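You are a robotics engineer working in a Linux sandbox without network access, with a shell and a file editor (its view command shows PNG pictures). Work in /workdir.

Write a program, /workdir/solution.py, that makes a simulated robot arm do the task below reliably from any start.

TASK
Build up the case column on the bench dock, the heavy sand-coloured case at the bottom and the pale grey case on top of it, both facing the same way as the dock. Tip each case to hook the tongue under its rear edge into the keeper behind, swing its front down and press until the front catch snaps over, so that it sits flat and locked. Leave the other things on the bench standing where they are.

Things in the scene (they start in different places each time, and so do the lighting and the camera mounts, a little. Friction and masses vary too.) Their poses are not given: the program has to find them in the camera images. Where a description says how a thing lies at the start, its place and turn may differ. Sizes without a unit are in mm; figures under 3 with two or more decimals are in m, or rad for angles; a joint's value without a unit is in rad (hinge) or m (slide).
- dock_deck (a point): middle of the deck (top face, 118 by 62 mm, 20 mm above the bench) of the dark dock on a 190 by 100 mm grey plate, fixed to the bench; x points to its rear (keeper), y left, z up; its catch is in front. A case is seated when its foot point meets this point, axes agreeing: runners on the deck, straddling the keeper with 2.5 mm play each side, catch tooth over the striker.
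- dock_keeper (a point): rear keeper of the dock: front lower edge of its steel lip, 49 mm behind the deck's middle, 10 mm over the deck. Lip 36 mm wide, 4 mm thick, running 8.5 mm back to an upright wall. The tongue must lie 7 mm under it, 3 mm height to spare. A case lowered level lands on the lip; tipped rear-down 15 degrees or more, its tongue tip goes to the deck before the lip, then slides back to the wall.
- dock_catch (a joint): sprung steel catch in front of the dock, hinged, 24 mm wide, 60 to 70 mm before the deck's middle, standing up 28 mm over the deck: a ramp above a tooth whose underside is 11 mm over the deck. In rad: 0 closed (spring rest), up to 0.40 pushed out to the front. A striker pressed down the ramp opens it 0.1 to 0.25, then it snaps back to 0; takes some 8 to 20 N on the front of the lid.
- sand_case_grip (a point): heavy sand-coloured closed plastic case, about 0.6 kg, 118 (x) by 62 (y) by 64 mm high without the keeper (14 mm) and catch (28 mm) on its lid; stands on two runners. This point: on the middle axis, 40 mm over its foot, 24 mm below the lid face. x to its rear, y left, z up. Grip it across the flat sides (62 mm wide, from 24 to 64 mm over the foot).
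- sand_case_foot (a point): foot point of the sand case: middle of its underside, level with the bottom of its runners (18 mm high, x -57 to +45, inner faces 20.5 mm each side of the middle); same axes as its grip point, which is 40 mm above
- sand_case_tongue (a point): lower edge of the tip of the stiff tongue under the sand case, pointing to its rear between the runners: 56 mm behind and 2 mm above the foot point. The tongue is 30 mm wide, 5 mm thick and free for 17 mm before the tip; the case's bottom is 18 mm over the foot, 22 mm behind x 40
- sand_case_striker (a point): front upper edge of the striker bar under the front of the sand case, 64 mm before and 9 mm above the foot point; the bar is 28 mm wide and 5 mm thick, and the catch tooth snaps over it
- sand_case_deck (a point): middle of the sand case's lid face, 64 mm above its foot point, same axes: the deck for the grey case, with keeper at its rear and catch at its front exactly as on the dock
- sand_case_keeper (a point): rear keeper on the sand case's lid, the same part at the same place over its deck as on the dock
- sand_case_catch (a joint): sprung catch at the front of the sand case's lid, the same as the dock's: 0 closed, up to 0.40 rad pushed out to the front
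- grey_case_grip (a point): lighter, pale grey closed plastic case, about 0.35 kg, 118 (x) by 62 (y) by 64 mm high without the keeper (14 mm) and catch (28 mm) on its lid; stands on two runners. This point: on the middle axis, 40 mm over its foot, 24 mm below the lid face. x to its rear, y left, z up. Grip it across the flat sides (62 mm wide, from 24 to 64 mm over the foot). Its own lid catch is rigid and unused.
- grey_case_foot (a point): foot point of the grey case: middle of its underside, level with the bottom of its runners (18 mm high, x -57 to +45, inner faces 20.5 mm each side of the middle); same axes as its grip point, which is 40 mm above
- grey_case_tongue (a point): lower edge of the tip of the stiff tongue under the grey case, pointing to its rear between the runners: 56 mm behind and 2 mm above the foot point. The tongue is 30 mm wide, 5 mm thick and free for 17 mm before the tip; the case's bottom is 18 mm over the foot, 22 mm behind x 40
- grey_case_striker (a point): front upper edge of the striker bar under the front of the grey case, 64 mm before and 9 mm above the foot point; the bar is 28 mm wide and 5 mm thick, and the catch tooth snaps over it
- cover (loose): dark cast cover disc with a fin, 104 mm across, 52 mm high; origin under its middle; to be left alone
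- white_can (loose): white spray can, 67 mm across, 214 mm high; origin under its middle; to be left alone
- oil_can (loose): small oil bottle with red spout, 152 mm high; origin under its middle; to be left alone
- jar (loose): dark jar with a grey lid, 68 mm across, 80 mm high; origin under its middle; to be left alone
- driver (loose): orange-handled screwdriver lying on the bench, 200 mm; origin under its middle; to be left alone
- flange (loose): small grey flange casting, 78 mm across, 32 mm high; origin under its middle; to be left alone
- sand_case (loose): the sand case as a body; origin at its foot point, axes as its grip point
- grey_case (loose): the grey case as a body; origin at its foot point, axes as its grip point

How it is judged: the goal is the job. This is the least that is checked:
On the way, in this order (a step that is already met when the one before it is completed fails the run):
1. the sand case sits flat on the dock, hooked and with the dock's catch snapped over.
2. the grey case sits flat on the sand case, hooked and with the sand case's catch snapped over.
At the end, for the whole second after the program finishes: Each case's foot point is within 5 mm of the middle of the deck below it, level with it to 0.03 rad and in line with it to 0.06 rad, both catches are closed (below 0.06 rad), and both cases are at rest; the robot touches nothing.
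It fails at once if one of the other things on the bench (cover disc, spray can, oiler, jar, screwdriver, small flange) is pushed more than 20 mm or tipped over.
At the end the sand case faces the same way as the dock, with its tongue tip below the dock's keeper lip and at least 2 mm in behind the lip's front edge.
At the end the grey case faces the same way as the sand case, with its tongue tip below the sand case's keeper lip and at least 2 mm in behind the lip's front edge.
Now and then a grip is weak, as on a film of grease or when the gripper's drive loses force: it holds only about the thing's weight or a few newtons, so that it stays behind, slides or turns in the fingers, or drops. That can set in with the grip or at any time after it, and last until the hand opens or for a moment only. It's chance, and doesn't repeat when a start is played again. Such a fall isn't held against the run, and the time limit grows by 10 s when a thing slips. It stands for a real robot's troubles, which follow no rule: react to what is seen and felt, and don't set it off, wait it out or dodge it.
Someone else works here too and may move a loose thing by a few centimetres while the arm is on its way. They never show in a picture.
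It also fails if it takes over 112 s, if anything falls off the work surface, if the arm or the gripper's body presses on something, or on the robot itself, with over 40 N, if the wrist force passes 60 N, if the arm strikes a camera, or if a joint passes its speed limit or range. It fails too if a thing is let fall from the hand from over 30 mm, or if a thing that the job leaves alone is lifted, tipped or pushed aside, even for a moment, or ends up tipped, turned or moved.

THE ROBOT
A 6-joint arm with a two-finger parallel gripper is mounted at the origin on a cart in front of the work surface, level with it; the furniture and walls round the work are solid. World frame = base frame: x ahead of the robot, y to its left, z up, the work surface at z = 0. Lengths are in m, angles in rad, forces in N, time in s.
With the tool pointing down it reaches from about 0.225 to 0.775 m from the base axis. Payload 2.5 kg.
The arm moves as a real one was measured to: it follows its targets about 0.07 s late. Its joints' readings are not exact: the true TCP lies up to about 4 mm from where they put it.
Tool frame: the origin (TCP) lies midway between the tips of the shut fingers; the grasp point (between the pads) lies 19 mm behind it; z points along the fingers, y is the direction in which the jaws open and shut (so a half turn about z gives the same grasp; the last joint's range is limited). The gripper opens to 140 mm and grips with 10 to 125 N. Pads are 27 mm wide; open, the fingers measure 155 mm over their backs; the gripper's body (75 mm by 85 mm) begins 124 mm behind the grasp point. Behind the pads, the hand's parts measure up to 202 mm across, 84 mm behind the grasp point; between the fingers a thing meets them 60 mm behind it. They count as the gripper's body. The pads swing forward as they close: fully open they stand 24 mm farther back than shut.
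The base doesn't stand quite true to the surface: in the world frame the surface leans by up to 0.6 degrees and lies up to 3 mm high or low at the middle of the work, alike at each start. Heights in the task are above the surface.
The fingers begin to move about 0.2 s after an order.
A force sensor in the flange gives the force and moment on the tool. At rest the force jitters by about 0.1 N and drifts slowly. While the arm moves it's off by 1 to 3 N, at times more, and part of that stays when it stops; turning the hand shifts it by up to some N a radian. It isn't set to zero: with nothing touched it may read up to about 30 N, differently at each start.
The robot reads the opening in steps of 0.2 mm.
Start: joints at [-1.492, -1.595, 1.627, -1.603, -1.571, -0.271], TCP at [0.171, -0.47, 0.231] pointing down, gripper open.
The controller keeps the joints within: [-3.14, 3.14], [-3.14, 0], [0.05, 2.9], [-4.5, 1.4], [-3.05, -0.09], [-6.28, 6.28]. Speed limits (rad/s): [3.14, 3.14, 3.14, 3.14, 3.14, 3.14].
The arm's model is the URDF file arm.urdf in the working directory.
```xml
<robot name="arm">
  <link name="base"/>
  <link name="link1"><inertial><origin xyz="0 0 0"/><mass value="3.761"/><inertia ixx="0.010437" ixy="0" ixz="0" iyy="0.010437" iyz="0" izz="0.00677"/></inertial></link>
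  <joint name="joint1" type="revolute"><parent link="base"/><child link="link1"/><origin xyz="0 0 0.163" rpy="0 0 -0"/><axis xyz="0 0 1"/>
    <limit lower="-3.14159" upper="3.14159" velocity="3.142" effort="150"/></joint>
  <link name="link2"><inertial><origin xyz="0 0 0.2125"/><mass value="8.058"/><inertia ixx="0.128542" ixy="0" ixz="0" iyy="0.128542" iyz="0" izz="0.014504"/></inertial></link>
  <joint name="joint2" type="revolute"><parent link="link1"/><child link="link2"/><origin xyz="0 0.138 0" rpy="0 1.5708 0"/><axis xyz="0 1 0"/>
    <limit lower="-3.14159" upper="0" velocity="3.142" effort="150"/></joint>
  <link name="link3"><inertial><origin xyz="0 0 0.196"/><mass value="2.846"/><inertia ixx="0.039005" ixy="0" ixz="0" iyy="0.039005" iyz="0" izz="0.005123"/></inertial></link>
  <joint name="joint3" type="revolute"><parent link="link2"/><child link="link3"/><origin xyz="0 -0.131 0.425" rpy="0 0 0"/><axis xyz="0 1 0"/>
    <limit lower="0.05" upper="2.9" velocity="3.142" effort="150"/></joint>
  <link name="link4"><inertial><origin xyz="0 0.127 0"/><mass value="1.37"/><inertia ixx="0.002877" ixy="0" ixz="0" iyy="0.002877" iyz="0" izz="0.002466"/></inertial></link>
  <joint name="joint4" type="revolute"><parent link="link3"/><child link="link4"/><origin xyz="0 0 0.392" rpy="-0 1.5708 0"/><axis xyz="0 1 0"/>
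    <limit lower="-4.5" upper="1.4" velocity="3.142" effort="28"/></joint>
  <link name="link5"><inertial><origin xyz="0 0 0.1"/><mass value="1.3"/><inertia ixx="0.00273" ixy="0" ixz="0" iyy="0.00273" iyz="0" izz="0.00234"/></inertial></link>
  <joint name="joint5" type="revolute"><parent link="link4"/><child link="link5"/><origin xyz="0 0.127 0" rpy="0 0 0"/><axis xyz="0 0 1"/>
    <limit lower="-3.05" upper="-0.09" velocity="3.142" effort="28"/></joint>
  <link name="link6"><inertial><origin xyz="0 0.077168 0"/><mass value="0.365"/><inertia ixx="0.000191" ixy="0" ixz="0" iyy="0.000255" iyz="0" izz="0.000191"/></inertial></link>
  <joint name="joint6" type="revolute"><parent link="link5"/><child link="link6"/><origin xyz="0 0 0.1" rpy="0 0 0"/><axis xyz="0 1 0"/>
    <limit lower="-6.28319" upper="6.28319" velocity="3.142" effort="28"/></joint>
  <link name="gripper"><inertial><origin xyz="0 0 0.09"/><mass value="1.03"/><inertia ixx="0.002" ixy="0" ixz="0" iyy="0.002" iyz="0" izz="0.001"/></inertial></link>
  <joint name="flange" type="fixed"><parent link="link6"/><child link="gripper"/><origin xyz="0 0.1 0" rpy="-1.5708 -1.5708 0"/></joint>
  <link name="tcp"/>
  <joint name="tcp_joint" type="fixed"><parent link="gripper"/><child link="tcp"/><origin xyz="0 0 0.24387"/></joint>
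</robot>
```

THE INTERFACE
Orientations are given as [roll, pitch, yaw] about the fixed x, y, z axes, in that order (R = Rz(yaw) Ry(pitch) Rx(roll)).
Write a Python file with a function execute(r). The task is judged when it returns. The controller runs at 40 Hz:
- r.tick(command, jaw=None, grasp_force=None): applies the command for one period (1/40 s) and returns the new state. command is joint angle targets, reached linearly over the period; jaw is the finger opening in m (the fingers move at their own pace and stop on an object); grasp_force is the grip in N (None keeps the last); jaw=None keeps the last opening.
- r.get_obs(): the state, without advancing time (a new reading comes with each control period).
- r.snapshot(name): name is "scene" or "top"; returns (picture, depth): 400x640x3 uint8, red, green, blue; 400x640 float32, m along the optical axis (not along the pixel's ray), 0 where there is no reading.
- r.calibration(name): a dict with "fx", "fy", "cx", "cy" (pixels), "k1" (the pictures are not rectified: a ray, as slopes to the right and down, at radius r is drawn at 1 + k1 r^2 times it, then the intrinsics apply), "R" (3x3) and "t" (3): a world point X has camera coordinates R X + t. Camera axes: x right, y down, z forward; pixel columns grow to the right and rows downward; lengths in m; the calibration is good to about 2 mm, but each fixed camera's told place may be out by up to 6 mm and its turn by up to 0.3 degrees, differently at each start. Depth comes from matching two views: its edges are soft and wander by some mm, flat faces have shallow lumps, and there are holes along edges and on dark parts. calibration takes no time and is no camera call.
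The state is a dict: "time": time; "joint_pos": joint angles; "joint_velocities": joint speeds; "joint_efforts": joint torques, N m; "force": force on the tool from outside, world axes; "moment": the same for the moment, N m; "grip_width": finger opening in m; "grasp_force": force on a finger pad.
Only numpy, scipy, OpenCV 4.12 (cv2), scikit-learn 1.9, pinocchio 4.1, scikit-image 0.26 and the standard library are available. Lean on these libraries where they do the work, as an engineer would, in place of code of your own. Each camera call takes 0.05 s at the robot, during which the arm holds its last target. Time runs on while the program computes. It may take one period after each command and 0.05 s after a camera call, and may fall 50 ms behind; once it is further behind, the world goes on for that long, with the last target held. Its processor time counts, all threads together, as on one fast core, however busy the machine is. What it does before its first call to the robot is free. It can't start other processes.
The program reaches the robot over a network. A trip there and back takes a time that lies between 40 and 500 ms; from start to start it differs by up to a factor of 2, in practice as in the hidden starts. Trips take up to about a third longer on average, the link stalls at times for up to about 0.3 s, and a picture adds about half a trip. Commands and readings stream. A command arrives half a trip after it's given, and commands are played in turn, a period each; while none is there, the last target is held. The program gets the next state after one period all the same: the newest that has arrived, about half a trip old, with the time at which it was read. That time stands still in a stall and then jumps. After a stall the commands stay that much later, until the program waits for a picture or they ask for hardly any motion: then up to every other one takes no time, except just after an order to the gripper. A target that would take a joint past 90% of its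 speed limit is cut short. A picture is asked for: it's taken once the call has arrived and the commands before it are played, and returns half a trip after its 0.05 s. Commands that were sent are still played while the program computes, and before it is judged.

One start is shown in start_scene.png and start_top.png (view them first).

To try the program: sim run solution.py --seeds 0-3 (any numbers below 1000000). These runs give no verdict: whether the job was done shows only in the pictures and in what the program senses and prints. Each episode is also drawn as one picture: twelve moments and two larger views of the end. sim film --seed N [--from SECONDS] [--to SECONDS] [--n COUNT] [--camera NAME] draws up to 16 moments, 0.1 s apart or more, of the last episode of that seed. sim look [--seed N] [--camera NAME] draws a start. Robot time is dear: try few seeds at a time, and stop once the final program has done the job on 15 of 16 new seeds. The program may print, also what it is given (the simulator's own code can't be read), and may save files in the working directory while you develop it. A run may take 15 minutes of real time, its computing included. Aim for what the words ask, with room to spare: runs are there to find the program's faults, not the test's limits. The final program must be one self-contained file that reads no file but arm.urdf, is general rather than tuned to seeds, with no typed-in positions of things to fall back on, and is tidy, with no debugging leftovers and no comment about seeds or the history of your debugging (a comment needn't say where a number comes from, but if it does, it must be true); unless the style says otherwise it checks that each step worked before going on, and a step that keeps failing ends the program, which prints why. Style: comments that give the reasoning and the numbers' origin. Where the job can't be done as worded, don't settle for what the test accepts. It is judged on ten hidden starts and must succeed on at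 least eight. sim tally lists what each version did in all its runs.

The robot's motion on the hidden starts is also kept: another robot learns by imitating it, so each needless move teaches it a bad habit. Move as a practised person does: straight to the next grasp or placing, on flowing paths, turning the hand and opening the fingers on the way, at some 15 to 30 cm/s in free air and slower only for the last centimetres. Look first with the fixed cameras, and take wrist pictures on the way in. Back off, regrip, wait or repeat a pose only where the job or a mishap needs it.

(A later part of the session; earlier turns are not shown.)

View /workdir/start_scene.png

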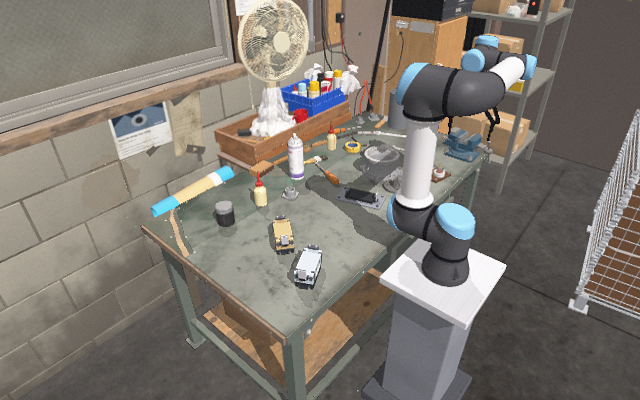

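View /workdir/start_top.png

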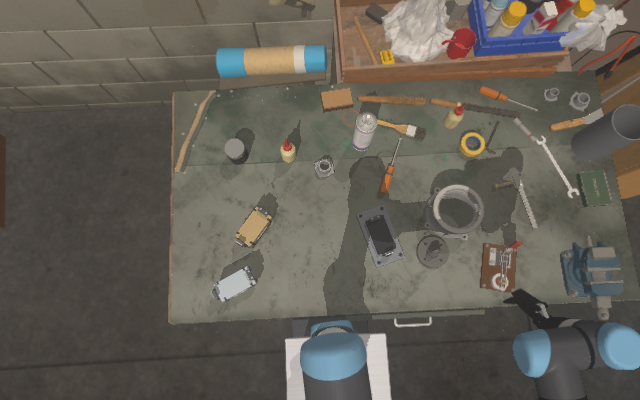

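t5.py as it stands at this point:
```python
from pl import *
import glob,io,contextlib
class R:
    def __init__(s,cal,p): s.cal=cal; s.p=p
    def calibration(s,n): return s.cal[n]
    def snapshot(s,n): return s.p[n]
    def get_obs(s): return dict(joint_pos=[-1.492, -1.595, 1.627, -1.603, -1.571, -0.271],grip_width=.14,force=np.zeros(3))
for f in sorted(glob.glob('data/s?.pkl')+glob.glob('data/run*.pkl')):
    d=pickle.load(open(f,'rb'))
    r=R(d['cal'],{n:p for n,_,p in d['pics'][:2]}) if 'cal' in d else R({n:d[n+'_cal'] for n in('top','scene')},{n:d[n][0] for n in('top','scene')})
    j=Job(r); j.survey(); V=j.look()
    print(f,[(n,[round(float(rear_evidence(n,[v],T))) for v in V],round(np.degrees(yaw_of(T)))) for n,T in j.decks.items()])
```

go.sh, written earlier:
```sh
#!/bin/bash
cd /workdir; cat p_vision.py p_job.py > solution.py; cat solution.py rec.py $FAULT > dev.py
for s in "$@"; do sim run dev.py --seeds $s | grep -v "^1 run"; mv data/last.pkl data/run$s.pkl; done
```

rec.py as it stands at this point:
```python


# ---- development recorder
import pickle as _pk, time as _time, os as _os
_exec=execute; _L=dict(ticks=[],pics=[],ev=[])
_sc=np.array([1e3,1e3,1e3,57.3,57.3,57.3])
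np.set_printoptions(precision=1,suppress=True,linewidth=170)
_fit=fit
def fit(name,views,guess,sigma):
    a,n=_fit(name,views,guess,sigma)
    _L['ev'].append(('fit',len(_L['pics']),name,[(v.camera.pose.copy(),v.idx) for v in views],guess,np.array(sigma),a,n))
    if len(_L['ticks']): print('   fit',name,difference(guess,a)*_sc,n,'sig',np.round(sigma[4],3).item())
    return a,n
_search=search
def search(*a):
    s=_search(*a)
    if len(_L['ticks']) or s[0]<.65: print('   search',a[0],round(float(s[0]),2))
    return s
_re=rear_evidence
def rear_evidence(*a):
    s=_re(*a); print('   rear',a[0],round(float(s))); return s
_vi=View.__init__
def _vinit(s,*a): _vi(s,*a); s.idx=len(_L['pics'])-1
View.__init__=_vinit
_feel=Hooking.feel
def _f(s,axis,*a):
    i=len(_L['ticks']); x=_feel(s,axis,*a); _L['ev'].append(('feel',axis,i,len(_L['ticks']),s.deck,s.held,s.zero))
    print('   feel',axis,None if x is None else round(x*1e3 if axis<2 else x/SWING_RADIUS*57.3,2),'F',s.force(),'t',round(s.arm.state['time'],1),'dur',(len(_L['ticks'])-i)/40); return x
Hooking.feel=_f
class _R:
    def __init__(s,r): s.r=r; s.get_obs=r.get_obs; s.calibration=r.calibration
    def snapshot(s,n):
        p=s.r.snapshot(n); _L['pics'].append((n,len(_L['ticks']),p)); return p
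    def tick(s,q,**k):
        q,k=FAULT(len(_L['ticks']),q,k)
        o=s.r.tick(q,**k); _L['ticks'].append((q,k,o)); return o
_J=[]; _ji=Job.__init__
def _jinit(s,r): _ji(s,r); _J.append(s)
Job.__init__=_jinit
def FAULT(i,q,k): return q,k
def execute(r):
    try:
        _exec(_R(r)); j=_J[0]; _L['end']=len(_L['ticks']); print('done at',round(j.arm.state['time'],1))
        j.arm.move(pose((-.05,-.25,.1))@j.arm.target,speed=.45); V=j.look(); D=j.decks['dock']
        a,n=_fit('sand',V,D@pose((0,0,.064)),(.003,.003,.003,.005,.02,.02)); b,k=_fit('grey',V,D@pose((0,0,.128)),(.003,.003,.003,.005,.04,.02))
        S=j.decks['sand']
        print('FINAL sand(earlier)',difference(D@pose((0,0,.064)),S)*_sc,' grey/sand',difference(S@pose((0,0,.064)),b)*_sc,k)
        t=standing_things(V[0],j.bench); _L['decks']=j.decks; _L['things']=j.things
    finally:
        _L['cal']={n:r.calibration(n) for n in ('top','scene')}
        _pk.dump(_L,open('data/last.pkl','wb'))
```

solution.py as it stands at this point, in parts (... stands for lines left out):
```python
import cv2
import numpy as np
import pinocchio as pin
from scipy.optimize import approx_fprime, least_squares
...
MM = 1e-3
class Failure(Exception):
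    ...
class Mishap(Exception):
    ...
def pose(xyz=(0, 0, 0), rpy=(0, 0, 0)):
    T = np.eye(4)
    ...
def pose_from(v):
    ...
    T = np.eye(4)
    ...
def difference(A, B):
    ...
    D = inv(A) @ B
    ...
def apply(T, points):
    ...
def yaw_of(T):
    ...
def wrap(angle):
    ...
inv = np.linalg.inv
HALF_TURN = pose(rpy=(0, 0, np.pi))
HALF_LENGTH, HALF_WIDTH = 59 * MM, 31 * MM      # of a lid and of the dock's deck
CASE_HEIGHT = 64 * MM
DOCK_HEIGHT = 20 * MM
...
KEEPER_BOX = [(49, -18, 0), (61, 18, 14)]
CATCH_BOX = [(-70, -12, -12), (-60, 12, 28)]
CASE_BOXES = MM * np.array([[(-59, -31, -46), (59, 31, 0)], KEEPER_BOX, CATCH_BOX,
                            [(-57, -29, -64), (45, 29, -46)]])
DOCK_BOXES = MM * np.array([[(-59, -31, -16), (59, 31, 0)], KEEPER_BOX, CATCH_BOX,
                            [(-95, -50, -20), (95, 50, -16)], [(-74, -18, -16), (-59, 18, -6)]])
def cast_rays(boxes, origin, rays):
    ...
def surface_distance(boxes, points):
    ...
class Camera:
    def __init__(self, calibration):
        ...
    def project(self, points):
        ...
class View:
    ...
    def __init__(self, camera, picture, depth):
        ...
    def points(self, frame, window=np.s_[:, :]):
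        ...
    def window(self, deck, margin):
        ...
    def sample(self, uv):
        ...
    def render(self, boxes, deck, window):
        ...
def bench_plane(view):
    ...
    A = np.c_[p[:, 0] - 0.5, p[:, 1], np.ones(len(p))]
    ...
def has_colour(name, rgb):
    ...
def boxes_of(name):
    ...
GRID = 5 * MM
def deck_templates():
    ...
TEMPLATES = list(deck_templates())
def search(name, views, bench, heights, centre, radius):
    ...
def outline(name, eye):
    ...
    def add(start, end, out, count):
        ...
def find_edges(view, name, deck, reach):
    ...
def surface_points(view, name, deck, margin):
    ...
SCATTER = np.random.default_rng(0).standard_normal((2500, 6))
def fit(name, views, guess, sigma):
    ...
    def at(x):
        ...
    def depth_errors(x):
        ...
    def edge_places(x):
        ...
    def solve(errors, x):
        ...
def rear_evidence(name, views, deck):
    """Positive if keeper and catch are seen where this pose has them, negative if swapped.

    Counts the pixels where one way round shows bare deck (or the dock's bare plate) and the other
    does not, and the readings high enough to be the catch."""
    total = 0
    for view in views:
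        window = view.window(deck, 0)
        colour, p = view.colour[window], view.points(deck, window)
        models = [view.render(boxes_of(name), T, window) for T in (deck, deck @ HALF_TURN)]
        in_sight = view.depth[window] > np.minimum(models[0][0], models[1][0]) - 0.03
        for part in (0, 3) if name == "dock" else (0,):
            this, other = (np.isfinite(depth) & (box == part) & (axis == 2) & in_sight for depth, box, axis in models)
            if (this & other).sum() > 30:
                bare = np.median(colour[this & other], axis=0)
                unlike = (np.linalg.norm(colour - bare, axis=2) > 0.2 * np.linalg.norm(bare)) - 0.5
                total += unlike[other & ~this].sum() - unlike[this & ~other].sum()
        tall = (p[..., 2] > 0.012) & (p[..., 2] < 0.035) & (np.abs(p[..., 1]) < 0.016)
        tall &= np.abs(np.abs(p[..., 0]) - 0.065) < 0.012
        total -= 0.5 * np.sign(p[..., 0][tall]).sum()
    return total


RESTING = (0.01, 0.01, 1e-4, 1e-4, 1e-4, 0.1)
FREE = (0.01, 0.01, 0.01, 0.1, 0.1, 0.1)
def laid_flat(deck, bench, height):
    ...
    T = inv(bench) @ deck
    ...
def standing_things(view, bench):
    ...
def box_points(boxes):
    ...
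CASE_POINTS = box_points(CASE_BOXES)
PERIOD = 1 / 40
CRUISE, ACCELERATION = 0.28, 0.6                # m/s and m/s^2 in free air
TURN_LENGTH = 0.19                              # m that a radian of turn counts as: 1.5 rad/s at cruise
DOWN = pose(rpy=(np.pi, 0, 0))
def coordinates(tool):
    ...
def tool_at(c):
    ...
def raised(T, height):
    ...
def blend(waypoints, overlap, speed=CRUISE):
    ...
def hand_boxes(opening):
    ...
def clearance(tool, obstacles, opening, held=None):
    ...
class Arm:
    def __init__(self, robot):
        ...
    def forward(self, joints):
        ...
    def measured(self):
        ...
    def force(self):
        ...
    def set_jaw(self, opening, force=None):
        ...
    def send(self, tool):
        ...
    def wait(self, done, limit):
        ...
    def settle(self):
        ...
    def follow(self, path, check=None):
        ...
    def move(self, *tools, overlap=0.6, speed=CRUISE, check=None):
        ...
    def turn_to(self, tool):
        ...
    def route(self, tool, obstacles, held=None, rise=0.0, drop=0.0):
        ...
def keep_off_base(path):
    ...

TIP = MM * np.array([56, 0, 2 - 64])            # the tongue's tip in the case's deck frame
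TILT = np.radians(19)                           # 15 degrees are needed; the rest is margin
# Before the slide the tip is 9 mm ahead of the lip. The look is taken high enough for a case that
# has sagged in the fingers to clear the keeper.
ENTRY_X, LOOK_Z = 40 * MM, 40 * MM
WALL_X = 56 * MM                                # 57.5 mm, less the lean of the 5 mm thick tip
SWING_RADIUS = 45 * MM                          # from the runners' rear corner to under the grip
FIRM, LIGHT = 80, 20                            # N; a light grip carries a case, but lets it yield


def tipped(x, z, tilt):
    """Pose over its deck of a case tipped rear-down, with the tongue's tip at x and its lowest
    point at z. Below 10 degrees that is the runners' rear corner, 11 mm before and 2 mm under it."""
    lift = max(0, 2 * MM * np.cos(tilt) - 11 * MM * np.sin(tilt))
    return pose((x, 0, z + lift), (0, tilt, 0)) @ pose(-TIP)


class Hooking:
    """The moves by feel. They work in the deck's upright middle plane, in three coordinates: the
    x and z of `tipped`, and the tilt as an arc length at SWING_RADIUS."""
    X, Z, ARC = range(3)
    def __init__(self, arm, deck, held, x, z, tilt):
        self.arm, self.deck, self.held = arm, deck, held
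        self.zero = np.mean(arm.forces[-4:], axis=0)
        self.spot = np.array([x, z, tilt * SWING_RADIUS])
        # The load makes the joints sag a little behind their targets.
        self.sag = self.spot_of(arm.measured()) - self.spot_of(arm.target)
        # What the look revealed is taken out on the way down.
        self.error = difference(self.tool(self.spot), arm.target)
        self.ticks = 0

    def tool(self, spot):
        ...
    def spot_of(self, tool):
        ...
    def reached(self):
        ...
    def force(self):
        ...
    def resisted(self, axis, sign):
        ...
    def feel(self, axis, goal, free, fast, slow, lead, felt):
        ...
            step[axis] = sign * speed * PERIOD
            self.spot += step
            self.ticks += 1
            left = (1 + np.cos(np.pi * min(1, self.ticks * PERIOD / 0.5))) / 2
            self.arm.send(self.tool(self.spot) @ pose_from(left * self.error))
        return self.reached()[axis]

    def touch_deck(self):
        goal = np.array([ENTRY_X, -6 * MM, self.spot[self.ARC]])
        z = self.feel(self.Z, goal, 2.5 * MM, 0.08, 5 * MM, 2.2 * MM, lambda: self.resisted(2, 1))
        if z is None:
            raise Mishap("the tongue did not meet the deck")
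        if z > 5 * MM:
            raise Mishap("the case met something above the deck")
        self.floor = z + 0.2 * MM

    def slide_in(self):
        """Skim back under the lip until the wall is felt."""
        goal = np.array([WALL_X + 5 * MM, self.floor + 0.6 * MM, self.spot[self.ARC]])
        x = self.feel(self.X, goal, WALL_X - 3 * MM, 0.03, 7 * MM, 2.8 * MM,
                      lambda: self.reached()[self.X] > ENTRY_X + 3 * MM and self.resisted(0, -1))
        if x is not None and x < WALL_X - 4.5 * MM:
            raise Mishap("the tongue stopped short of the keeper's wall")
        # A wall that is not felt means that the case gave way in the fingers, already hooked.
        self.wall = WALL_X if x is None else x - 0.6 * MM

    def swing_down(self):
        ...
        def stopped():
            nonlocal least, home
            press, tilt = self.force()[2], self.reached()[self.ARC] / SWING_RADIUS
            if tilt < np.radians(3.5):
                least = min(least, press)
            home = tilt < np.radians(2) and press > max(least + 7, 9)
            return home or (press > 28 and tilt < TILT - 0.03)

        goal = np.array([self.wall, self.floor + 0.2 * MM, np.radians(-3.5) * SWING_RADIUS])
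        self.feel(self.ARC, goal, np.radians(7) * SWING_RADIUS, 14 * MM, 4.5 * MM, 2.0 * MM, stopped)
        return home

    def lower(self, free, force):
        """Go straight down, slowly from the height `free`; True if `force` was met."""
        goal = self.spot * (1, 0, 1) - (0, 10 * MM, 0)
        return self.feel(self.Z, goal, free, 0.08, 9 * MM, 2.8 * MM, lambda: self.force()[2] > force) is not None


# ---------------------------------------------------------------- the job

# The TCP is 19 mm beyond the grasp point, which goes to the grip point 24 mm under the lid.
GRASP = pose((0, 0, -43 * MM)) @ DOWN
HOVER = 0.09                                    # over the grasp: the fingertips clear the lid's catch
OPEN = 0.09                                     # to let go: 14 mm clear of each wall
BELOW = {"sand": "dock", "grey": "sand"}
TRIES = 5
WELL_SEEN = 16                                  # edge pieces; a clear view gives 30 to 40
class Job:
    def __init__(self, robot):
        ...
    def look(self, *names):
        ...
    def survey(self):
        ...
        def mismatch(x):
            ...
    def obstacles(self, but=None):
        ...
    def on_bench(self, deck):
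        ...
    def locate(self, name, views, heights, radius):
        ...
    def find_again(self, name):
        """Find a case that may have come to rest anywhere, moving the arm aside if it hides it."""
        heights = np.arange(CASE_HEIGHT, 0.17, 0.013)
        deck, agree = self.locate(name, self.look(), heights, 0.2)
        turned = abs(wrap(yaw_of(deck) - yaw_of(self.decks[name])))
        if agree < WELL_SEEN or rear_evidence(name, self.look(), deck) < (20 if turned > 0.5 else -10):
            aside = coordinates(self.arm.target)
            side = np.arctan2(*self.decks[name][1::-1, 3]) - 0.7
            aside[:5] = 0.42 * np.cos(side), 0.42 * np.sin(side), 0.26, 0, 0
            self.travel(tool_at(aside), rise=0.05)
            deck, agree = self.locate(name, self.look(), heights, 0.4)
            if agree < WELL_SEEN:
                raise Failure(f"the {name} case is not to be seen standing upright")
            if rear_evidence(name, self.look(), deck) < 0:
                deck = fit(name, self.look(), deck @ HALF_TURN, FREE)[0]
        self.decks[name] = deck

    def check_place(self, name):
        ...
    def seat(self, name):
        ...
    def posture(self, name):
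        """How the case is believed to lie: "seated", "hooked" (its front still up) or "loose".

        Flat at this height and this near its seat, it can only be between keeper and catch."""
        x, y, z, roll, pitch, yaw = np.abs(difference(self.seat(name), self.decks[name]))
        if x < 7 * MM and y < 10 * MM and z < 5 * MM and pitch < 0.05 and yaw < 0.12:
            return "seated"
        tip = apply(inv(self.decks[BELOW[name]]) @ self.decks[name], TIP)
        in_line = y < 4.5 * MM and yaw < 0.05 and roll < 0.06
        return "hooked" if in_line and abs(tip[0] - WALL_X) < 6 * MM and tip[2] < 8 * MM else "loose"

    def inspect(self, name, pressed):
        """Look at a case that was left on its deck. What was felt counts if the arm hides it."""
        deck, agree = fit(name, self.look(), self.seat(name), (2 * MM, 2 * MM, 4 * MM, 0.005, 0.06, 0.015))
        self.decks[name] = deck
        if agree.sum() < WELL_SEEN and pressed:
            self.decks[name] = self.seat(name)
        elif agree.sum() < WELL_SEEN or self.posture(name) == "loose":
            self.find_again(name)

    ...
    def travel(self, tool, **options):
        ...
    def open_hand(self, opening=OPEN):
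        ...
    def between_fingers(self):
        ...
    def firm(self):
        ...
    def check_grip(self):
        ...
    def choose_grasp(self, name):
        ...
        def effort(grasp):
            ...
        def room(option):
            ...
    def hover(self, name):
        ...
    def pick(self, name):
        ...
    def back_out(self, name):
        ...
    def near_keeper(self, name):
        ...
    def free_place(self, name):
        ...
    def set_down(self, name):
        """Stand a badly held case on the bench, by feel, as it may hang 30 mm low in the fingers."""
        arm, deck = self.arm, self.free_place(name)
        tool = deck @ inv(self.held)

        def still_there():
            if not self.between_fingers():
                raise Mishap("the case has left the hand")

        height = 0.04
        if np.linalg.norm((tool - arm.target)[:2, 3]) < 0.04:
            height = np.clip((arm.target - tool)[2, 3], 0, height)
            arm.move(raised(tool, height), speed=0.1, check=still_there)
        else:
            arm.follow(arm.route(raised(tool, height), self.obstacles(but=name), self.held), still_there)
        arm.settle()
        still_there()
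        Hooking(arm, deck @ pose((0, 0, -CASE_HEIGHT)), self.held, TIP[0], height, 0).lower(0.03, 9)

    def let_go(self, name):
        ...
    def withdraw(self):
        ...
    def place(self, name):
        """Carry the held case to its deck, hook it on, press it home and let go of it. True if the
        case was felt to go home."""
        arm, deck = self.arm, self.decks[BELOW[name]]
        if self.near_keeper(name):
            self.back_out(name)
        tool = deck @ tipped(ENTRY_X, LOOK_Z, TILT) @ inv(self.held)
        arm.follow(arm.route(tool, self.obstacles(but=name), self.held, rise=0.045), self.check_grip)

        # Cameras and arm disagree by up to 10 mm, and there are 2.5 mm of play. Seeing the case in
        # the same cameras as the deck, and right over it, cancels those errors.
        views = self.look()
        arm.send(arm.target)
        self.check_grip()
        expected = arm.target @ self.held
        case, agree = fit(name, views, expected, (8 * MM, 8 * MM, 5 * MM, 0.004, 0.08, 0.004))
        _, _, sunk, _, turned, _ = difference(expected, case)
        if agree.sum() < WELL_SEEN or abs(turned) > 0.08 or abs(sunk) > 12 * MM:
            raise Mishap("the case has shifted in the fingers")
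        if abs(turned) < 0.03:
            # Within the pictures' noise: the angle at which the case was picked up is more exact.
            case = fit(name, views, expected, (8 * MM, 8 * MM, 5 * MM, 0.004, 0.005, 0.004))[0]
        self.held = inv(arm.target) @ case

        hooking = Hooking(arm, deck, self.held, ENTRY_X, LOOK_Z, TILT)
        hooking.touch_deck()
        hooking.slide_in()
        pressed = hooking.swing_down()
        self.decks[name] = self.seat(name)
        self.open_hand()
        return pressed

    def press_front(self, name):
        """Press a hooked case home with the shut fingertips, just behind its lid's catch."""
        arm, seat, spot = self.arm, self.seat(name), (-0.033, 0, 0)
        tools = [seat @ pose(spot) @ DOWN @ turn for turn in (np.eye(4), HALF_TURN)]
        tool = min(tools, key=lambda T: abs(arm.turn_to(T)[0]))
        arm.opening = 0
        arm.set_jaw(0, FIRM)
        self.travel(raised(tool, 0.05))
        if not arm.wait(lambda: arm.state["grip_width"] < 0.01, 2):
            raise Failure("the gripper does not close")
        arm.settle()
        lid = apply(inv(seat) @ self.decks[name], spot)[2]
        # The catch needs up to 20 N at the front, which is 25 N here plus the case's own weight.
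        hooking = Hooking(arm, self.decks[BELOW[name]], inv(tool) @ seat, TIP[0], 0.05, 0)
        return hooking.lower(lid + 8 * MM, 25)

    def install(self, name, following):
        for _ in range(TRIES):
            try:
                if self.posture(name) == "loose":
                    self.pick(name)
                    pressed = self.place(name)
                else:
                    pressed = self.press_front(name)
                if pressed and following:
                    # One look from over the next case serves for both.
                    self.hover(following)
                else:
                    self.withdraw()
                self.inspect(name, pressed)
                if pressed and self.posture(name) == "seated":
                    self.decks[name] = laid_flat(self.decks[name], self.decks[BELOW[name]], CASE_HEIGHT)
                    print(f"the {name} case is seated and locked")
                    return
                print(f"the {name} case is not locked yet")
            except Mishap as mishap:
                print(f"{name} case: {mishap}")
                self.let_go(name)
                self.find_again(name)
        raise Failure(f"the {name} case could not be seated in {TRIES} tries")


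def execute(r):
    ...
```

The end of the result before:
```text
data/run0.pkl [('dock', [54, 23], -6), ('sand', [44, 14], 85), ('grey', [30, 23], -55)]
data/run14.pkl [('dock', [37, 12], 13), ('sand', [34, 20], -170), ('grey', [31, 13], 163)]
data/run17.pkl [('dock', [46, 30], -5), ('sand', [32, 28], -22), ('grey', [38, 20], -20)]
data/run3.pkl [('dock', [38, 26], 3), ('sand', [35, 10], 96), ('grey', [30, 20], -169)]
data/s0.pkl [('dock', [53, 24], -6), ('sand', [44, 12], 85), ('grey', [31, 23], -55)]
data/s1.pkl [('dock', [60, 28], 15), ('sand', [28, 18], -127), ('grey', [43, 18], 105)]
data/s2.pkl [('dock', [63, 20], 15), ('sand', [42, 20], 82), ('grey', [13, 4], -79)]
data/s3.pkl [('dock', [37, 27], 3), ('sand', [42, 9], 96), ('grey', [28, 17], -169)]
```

```bash
cd /workdir; python - <<'E'
s=open('p_vision.py').read()
a=s.index("        tall = (p[..., 2] > 0.012)"); b=s.index("    return total")
s=s[:a]+'''        this, other = (np.minimum(depth, 9) for depth, _, _ in models)
        differ = in_sight & (np.abs(this - other) > 0.015)
        nearer = np.minimum(this, other)
        filled = (view.depth[window] < nearer + np.minimum(np.abs(this - other), 0.05) / 2) - 0.5
        total += (filled * np.sign(other - this))[differ].sum()
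'''+s[b:]
s=s.replace("colour, p = view.colour[window], view.points(deck, window)","colour = view.colour[window]").replace("does not, and the readings high enough to be the catch.","does not, and those where the depth sides with one of the two.")
open('p_vision2.py','w').write(s)
E
cat p_vision2.py p_job.py > solution.py; python t5.py
```

```text
data/run0.pkl [('dock', [72, 41], -6), ('sand', [64, 42], 85), ('grey', [52, 46], -55)]
data/run14.pkl [('dock', [58, 37], 13), ('sand', [56, 55], -170), ('grey', [52, 43], 163)]
data/run17.pkl [('dock', [62, 45], -5), ('sand', [48, 81], -22), ('grey', [58, 47], -20)]
data/run3.pkl [('dock', [55, 46], 3), ('sand', [64, 29], 96), ('grey', [49, 54], -169)]
data/s0.pkl [('dock', [69, 42], -6), ('sand', [66, 40], 85), ('grey', [46, 50], -55)]
data/s1.pkl [('dock', [78, 52], 15), ('sand', [54, 34], -127), ('grey', [64, 42], 105)]
data/s2.pkl [('dock', [82, 36], 15), ('sand', [62, 56], 82), ('grey', [34, 31], -79)]
data/s3.pkl [('dock', [53, 44], 3), ('sand', [60, 23], 96), ('grey', [46, 48], -169)]
```

```bash
cd /workdir; mv p_vision2.py p_vision.py; python - <<'E'
s=open('p_job.py').read()
a=s.index("        turned = abs(wrap(yaw_of(deck) - yaw_of(self.decks[name])))"); b=s.index("            aside = coordinates")
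s=s[:a]+'''        # A clear view from either camera gives evidence of 20 or more.
        if agree < WELL_SEEN or abs(rear_evidence(name, self.look(), deck)) < 15:
'''+s[b:]
s=s.replace('''            if rear_evidence(name, self.look(), deck) < 0:
                deck = fit(name, self.look(), deck @ HALF_TURN, FREE)[0]
''','''        if rear_evidence(name, self.look(), deck) < 0:
            deck = fit(name, self.look(), deck @ HALF_TURN, RESTING if self.on_bench(deck) else FREE)[0]
''')
open('p_job.py','w').write(s)
E
sed -i 's/pose((-.05,-.25,.1))/pose((0,-.05,.02))/' rec.py
cat > f1.py <<'E'
_n={'c':0,'s':0}
_cg=Job.check_grip
def _c(s):
    _n['c']+=1
    if _n['c']==50: raise Mishap('INJECTED weak grip')
    _cg(s)
Job.check_grip=_c
_sw=Hooking.swing_down
def _s(s):
    _n['s']+=1
    if _n['s']>1: return _sw(s)
    s.feel(2,np.array([s.wall,s.floor+.0002,np.radians(8)*SWING_RADIUS]),np.radians(9)*SWING_RADIUS,.014,.005,.002,lambda:False); return False
Hooking.swing_down=_s
_td=Hooking.touch_deck
def _t(s):
    _td(s); _n['t']=_n.get('t',0)+1
    if _n['t']==2: raise Mishap('INJECTED no touch')
Hooking.touch_deck=_t
E
FAULT=f1.py ./go.sh 18; ./go.sh 2
```

```text
seed 18: ran (70.34 s, 1.36 s of it while the program computed)
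  peaks (forces smoothed over 0.04 s; joint_speed as a share of its limit): {'wrist_N': 40.21, 'joint_speed': 0.44}; upsets: ['sand_case was moved 35 mm at 4.0 s']
  printed:
       rear dock 99
       rear sand 76
       rear grey 62
       fit sand [ -7.  -27.1  -0.   -0.   -0.    4.2] [9] sig 0.0
       search sand 0.69
       fit sand [-7.8  2.6 -0.  -0.  -0.   1. ] [22] sig 0.0
    the sand case has been moved
    sand case: INJECTED weak grip
       feel 1 0.04 F [-0.9  2.3 11.2] t 15.1 dur 5.1
       search sand 0.77
       fit sand [-1.  -7.2 -0.2 -2.3 -0.3  0.4] [ 8 27] sig 0.1
       fit sand [ 0.3 -0.4 -0.  -0.  -0.  -0.1] [ 8 28] sig 0.0
       rear sand 56
       rear sand 56
       fit sand [ 1.   0.2  0.  -0.   0.   0.9] [28] sig 0.0
       search sand 0.7
       fit sand [-1.8 -6.   0.  -0.   0.   1.3] [28] sig 0.0
       fit sand [ 2.7  1.1 -1.8  0.   0.7 -0. ] [14 17] sig 0.08
       fit sand [ 2.7  1.1 -1.6  0.   0.1 -0. ] [14 18] sig 0.005
       feel 1 -1.31 F [-1.7  1.5  4.7] t 24.2 dur 1.8
       feel 0 57.37 F [-3.7  1.5  0.7] t 25.9 dur 1.625
       feel 2 None F [6.4 1.4 4.9] t 27.8 dur 1.925
       fit sand [-5.9  0.   5.2 -0.1  6.6  0.4] [18 18] sig 0.06
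       search sand 0.67
       fit sand [ 1.2 -0.3 -2.4 -2.4  7.1  6.5] [28 29] sig 0.1
       fit sand [ 0.   0.  -0.  -0.2  0.2  0. ] [27 28] sig 0.1
       rear sand 102
       rear sand 102
    the sand case is not locked yet
       feel 1 15.4 F [-20.7   1.5  26.3] t 33.6 dur 1.025
       fit sand [4.7 1.1 2.2 0.  2.1 0.1] [11 21] sig 0.06
    the sand case is seated and locked
       fit grey [ 1.6  0.4 -0.   0.  -0.  -0.6] [19] sig 0.0
       search grey 0.79
       fit grey [-9.7  1.  -0.   0.  -0.  -1.9] [21] sig 0.0
       fit grey [ 5.2  0.8 -0.5 -0.  -0.6 -0.1] [16 14] sig 0.08
       fit grey [ 5.4  0.8 -0.7 -0.  -0.  -0.1] [16 15] sig 0.005
       feel 1 -1.33 F [-0.6  0.2  4.7] t 42.9 dur 1.85
    grey case: INJECTED no touch
       feel 1 0.32 F [-0.8  0.   9.3] t 51.1 dur 5.075
       search grey 0.8
       fit grey [ 6.  -6.4  0.6 -2.3 -1.9 -3. ] [ 0 32] sig 0.1
       fit grey [ 0.6 -0.5  0.  -0.  -0.  -0.2] [ 0 32] sig 0.0
       rear grey 26
       rear grey 26
       fit grey [ 0.2 -0.1  0.  -0.  -0.  -0.1] [33] sig 0.0
       search grey 0.79
       fit grey [ 9.8 -5.   0.  -0.  -0.  -3.3] [33] sig 0.0
       fit grey [ 4.4  1.  -0.8 -0.  -1.2 -0.1] [17 19] sig 0.08
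       fit grey [ 4.6  1.  -2.1 -0.  -0.1 -0.1] [17 14] sig 0.005
       feel 1 -2.88 F [-0.7  0.4  4. ] t 60.0 dur 2.25
       feel 0 57.27 F [-3.7  0.8 -0.1] t 61.8 dur 1.75
       feel 2 -0.16 F [ 2.4  1.9 12.8] t 64.3 dur 2.5
       fit grey [-3.   0.2 -1.  -0.1 -0.5  0. ] [28 31] sig 0.06
    the grey case is seated and locked
    done at 66.4
    FINAL sand(earlier) [ 4.7  1.1  0.   0.  -0.   0.1]  grey/sand [-3.1  0.1 -1.2 -0.2 -0.7  0.1] [28 32]
seed 18 drawn, picture: /workdir/pics/film_12_18.png
seed 2: ran (35.84 s, 0.78 s of it while the program computed)
  peaks (forces smoothed over 0.04 s; joint_speed as a share of its limit): {'wrist_N': 30.75, 'joint_speed': 0.6}; upsets: ['sand_case was moved 19 mm at 3.9 s']
  printed:
       rear dock 124
       rear sand 86
       rear grey -85
       fit sand [ -8.2 -18.   -0.   -0.   -0.   -0. ] [31] sig 0.0
       search sand 0.66
       fit sand [-4.5 -7.6 -0.  -0.  -0.   1.8] [30] sig 0.0
    the sand case has been moved
       fit sand [-1.8  6.6 -2.6 -0.   0.1 -0. ] [16 19] sig 0.08
       fit sand [-2.   6.6 -2.4 -0.   0.  -0. ] [16 18] sig 0.005
       feel 1 -1.55 F [-0.8 -1.   4.2] t 11.4 dur 2.0
       feel 0 55.88 F [-4.2 -1.2  1.1] t 12.9 dur 1.45
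       feel 2 -0.98 F [ 2.6  1.5 12.6] t 15.4 dur 2.55
       fit sand [-0.7 -0.8 -0.7 -0.  -0.7  0.4] [25 21] sig 0.06
    the sand case is seated and locked
       fit grey [ 0.8 -0.6 -0.   0.   0.   0. ] [37] sig 0.0
       search grey 0.81
       fit grey [12.1  7.4 -0.   0.   0.   1. ] [35] sig 0.0
       fit grey [ 9.5  6.6 -0.4 -0.  -0.7 -0.1] [11 16] sig 0.08
       fit grey [ 9.8  6.5 -0.2 -0.  -0.  -0.1] [14 15] sig 0.005
       feel 1 -1.18 F [-0.8  1.4  3.7] t 25.3 dur 1.85
       feel 0 58.1 F [-4.6  0.8  0. ] t 27.3 dur 2.0
       feel 2 0.05 F [ 1.   2.6 10.7] t 29.7 dur 2.425
       fit grey [ 0.3 -0.9 -1.  -0.1 -0.2 -0.4] [30 23] sig 0.06
    the grey case is seated and locked
    done at 31.9
    FINAL sand(earlier) [-0.7 -0.8  0.   0.  -0.   0.4]  grey/sand [ 0.3 -0.9 -1.  -0.1 -0.2 -0.5] [30 23]
seed 2 drawn, picture: /workdir/pics/film_13_2.png
```

```bash
cd /workdir; python - <<'E'
s=open('p_job.py').read()
def rep(a,b,new):
    global s
    i=s.index(a); j=s.index(b,i); s=s[:i]+new+s[j:]
def sub(a,b):
    global s
    assert a in s,a
    s=s.replace(a,b)
sub("SWING_RADIUS = 45 * MM                          # from the runners' rear corner to under the grip\n","HEEL_X = 45 * MM                                # the runners' rear corner, on which a case swings down\n")
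sub("the tilt as an arc length at SWING_RADIUS.","the tilt as the length of the arc that the hand comes down.")
sub("        self.zero = np.mean","        self.radius = HEEL_X - apply(inv(held), (0, 0, -19 * MM))[0]\n        self.zero = np.mean")
s=s.replace("SWING_RADIUS","self.radius")
rep("    def touch_deck(","    def slide_in(",'''    def touch_down(self, doubt):
        """Come down until contact, which is expected within `doubt` of z = 0."""
        goal = self.spot * (1, 0, 1) - (0, doubt + 3.5 * MM, 0)
        z = self.feel(self.Z, goal, doubt, 0.08, 5 * MM, 2.2 * MM, lambda: self.resisted(2, 1))
        if z is None:
            raise Mishap("nothing was felt where it should have touched down")
        if z > doubt + 2.5 * MM:
            raise Mishap("something was in the way")
        self.floor = z + 0.2 * MM

''')
sub("        self.ticks = 0\n","        self.ticks = 0\n        self.floor, self.wall = 0, x            # z at the deck and x at the keeper's wall, once felt\n")
sub("hooking.touch_deck()","hooking.touch_down(2.5 * MM)")
sub("press > 28 and","press > 30 and")
rep("    def lower(self","\n\n# ---------------------------------------------------------------- the job",'''    def stand(self):
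        """Come straight down, slowly for the last 30 mm, until more than the weight is borne."""
        goal = self.spot * (1, 0, 1) - (0, 6 * MM, 0)
        self.feel(self.Z, goal, 0.03, 0.08, 10 * MM, 2.8 * MM, lambda: self.force()[2] > 9)
''')
sub(".lower(0.03, 9)",".stand()")
rep("    def press_front(","    def install(",'''    def press_front(self, name):
        """Press a hooked case home with the shut fingertips, just behind its lid's catch. They
        follow the swing: going straight down, their friction would hold the lid back."""
        arm, deck = self.arm, self.decks[BELOW[name]]
        tilt = max(0, difference(self.seat(name), self.decks[name])[4])
        above = deck @ tipped(TIP[0], LOOK_Z, tilt)
        tools = [above @ pose((-0.03, 0, 0)) @ DOWN @ turn for turn in (np.eye(4), HALF_TURN)]
        tool = min(tools, key=lambda T: abs(arm.turn_to(T)[0]))
        arm.opening = 0
        arm.set_jaw(0, FIRM)
        self.travel(tool)
        if not arm.wait(lambda: arm.state["grip_width"] < 0.01, 2):
            raise Failure("the gripper does not close")
        arm.settle()
        hooking = Hooking(arm, deck, inv(tool) @ above, TIP[0], LOOK_Z, tilt)
        hooking.touch_down(9 * MM)
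        return hooking.swing_down()

''')
rep("        deck, agree = fit(name, self.look(), self.seat(name)","        if agree.sum() < WELL_SEEN and pressed",'''        # Seated, stuck at the catch's tooth, or resting on its ramp: whichever fits clearly best.
        fits = [fit(name, self.look(), self.decks[BELOW[name]] @ tipped(TIP[0], 0, tilt),
                    (2 * MM, 2 * MM, 3 * MM, 0.005, 0.025, 0.015)) for tilt in (0, 0.07, 0.14)]
        deck, agree = fits[np.argmax([agree.sum() for _, agree in fits] + np.array([3 * pressed, 0, 0]))]
        self.decks[name] = deck
''')
sub("pitch < 0.05 and","pitch < 0.04 and")
open('p_job.py','w').write(s)
E
sed -i 's/x\/SWING_RADIUS/x\/s.radius/' rec.py; sed -i 's/SWING_RADIUS/s.radius/g' f1.py; cat > f2.py <<'E'
_sw=Hooking.swing_down
def _s(s):
    if s.radius>.07: return _sw(s)
    s.feel(2,np.array([s.wall,s.floor+.0002,np.radians(9)*s.radius]),np.radians(9)*s.radius,.014,.005,.002,lambda:False); return False
Hooking.swing_down=_s
E
FAULT=f2.py ./go.sh 11; python pl.py pf 11
```

View /workdir/pics/m.png

```text
seed 11: ran (53.84 s, 1.03 s of it while the program computed)
  peaks (forces smoothed over 0.04 s; joint_speed as a share of its limit): {'wrist_N': 27.46, 'joint_speed': 0.44}
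  printed:
       rear dock -102
       rear sand -120
       rear grey 64
       fit sand [ 1.3 -0.4  0.  -0.   0.  -0.9] [25] sig 0.0
       search sand 0.74
       fit sand [ 1.4 -0.4  0.  -0.   0.  -1.1] [26] sig 0.0
       fit sand [ 0.   1.1 -2.7  0.  -1.  -0. ] [14 10] sig 0.08
       fit sand [-0.1  1.2 -3.1  0.  -0.  -0.1] [15 10] sig 0.005
       feel 1 -0.93 F [-1.1  0.8  3.6] t 11.5 dur 1.725
       feel 0 57.29 F [-4.3  1.4 -0.9] t 13.2 dur 1.675
       feel 2 None F [-1.2  1.2 -0.3] t 15.0 dur 1.8
       fit sand [ 4.7  0.2  4.6 -0.   4.2 -0.4] [15 20] sig 0.025
       fit sand [ 4.8 -0.1  1.4 -0.1  3.2 -0.2] [28 18] sig 0.025
       fit sand [ 0.5 -0.1 -1.3 -0.1  0.  -0.2] [28 17] sig 0.025
    the sand case is not locked yet
       feel 1 2.03 F [-1.5  0.7  5.1] t 22.2 dur 2.375
       feel 2 -1.58 F [-0.8  0.7 10.3] t 25.1 dur 2.875
       fit sand [-0.1  0.  -0.9 -0.1 -0.2  0.4] [12 19] sig 0.025
       fit sand [-3.6  0.  -3.8 -0.1 -2.5 -0. ] [13 16] sig 0.025
       fit sand [-6.9  0.  -7.2 -0.1 -3.4 -0.3] [13 17] sig 0.025
    the sand case is seated and locked
       fit grey [ 2.5  0.  -0.   0.  -0.  -2.3] [26] sig 0.0
       search grey 0.83
       fit grey [-8.9  1.4 -0.   0.  -0.   3.7] [25] sig 0.0
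       fit grey [-12.4   1.1  -2.7  -0.    0.8  -0.1] [19 11] sig 0.08
       fit grey [-12.2   1.2  -2.6  -0.    0.1  -0. ] [19 14] sig 0.005
       feel 1 -1.26 F [-0.8  0.9  3.6] t 35.0 dur 1.825
       feel 0 59.76 F [-3.6  0.6  0. ] t 37.2 dur 2.225
       feel 2 None F [-0.8  1.1 -0.5] t 38.8 dur 1.65
       fit grey [ 3.7  0.7  3.  -0.   1.   0.1] [18 17] sig 0.025
       fit grey [ 1.5  0.9  2.2 -0.   2.  -0.2] [22 24] sig 0.025
       fit grey [ 2.4  0.5 -1.  -0.1 -0.2 -0.3] [30 19] sig 0.025
    the grey case is not locked yet
       feel 1 1.66 F [-1.1 -0.5  3.6] t 45.6 dur 2.5
       feel 2 -1.32 F [-0.1  0.5  9.7] t 48.6 dur 3.025
       fit grey [ 0.8  0.6 -0.9 -0.1 -0.  -0.2] [28 26] sig 0.025
       fit grey [-3.2  0.7 -3.8 -0.1 -2.6 -0.3] [28 20] sig 0.025
       fit grey [-6.2  0.7 -7.6 -0.1 -3.6 -0.5] [26 25] sig 0.025
    the grey case is seated and locked
    done at 50.1
    FINAL sand(earlier) [-0.1  0.   0.   0.  -0.   0.4]  grey/sand [ 0.8  0.7 -0.6 -0.1  0.4 -0.3] [28 24]
seed 11 drawn, picture: /workdir/pics/film_14_11.png
```

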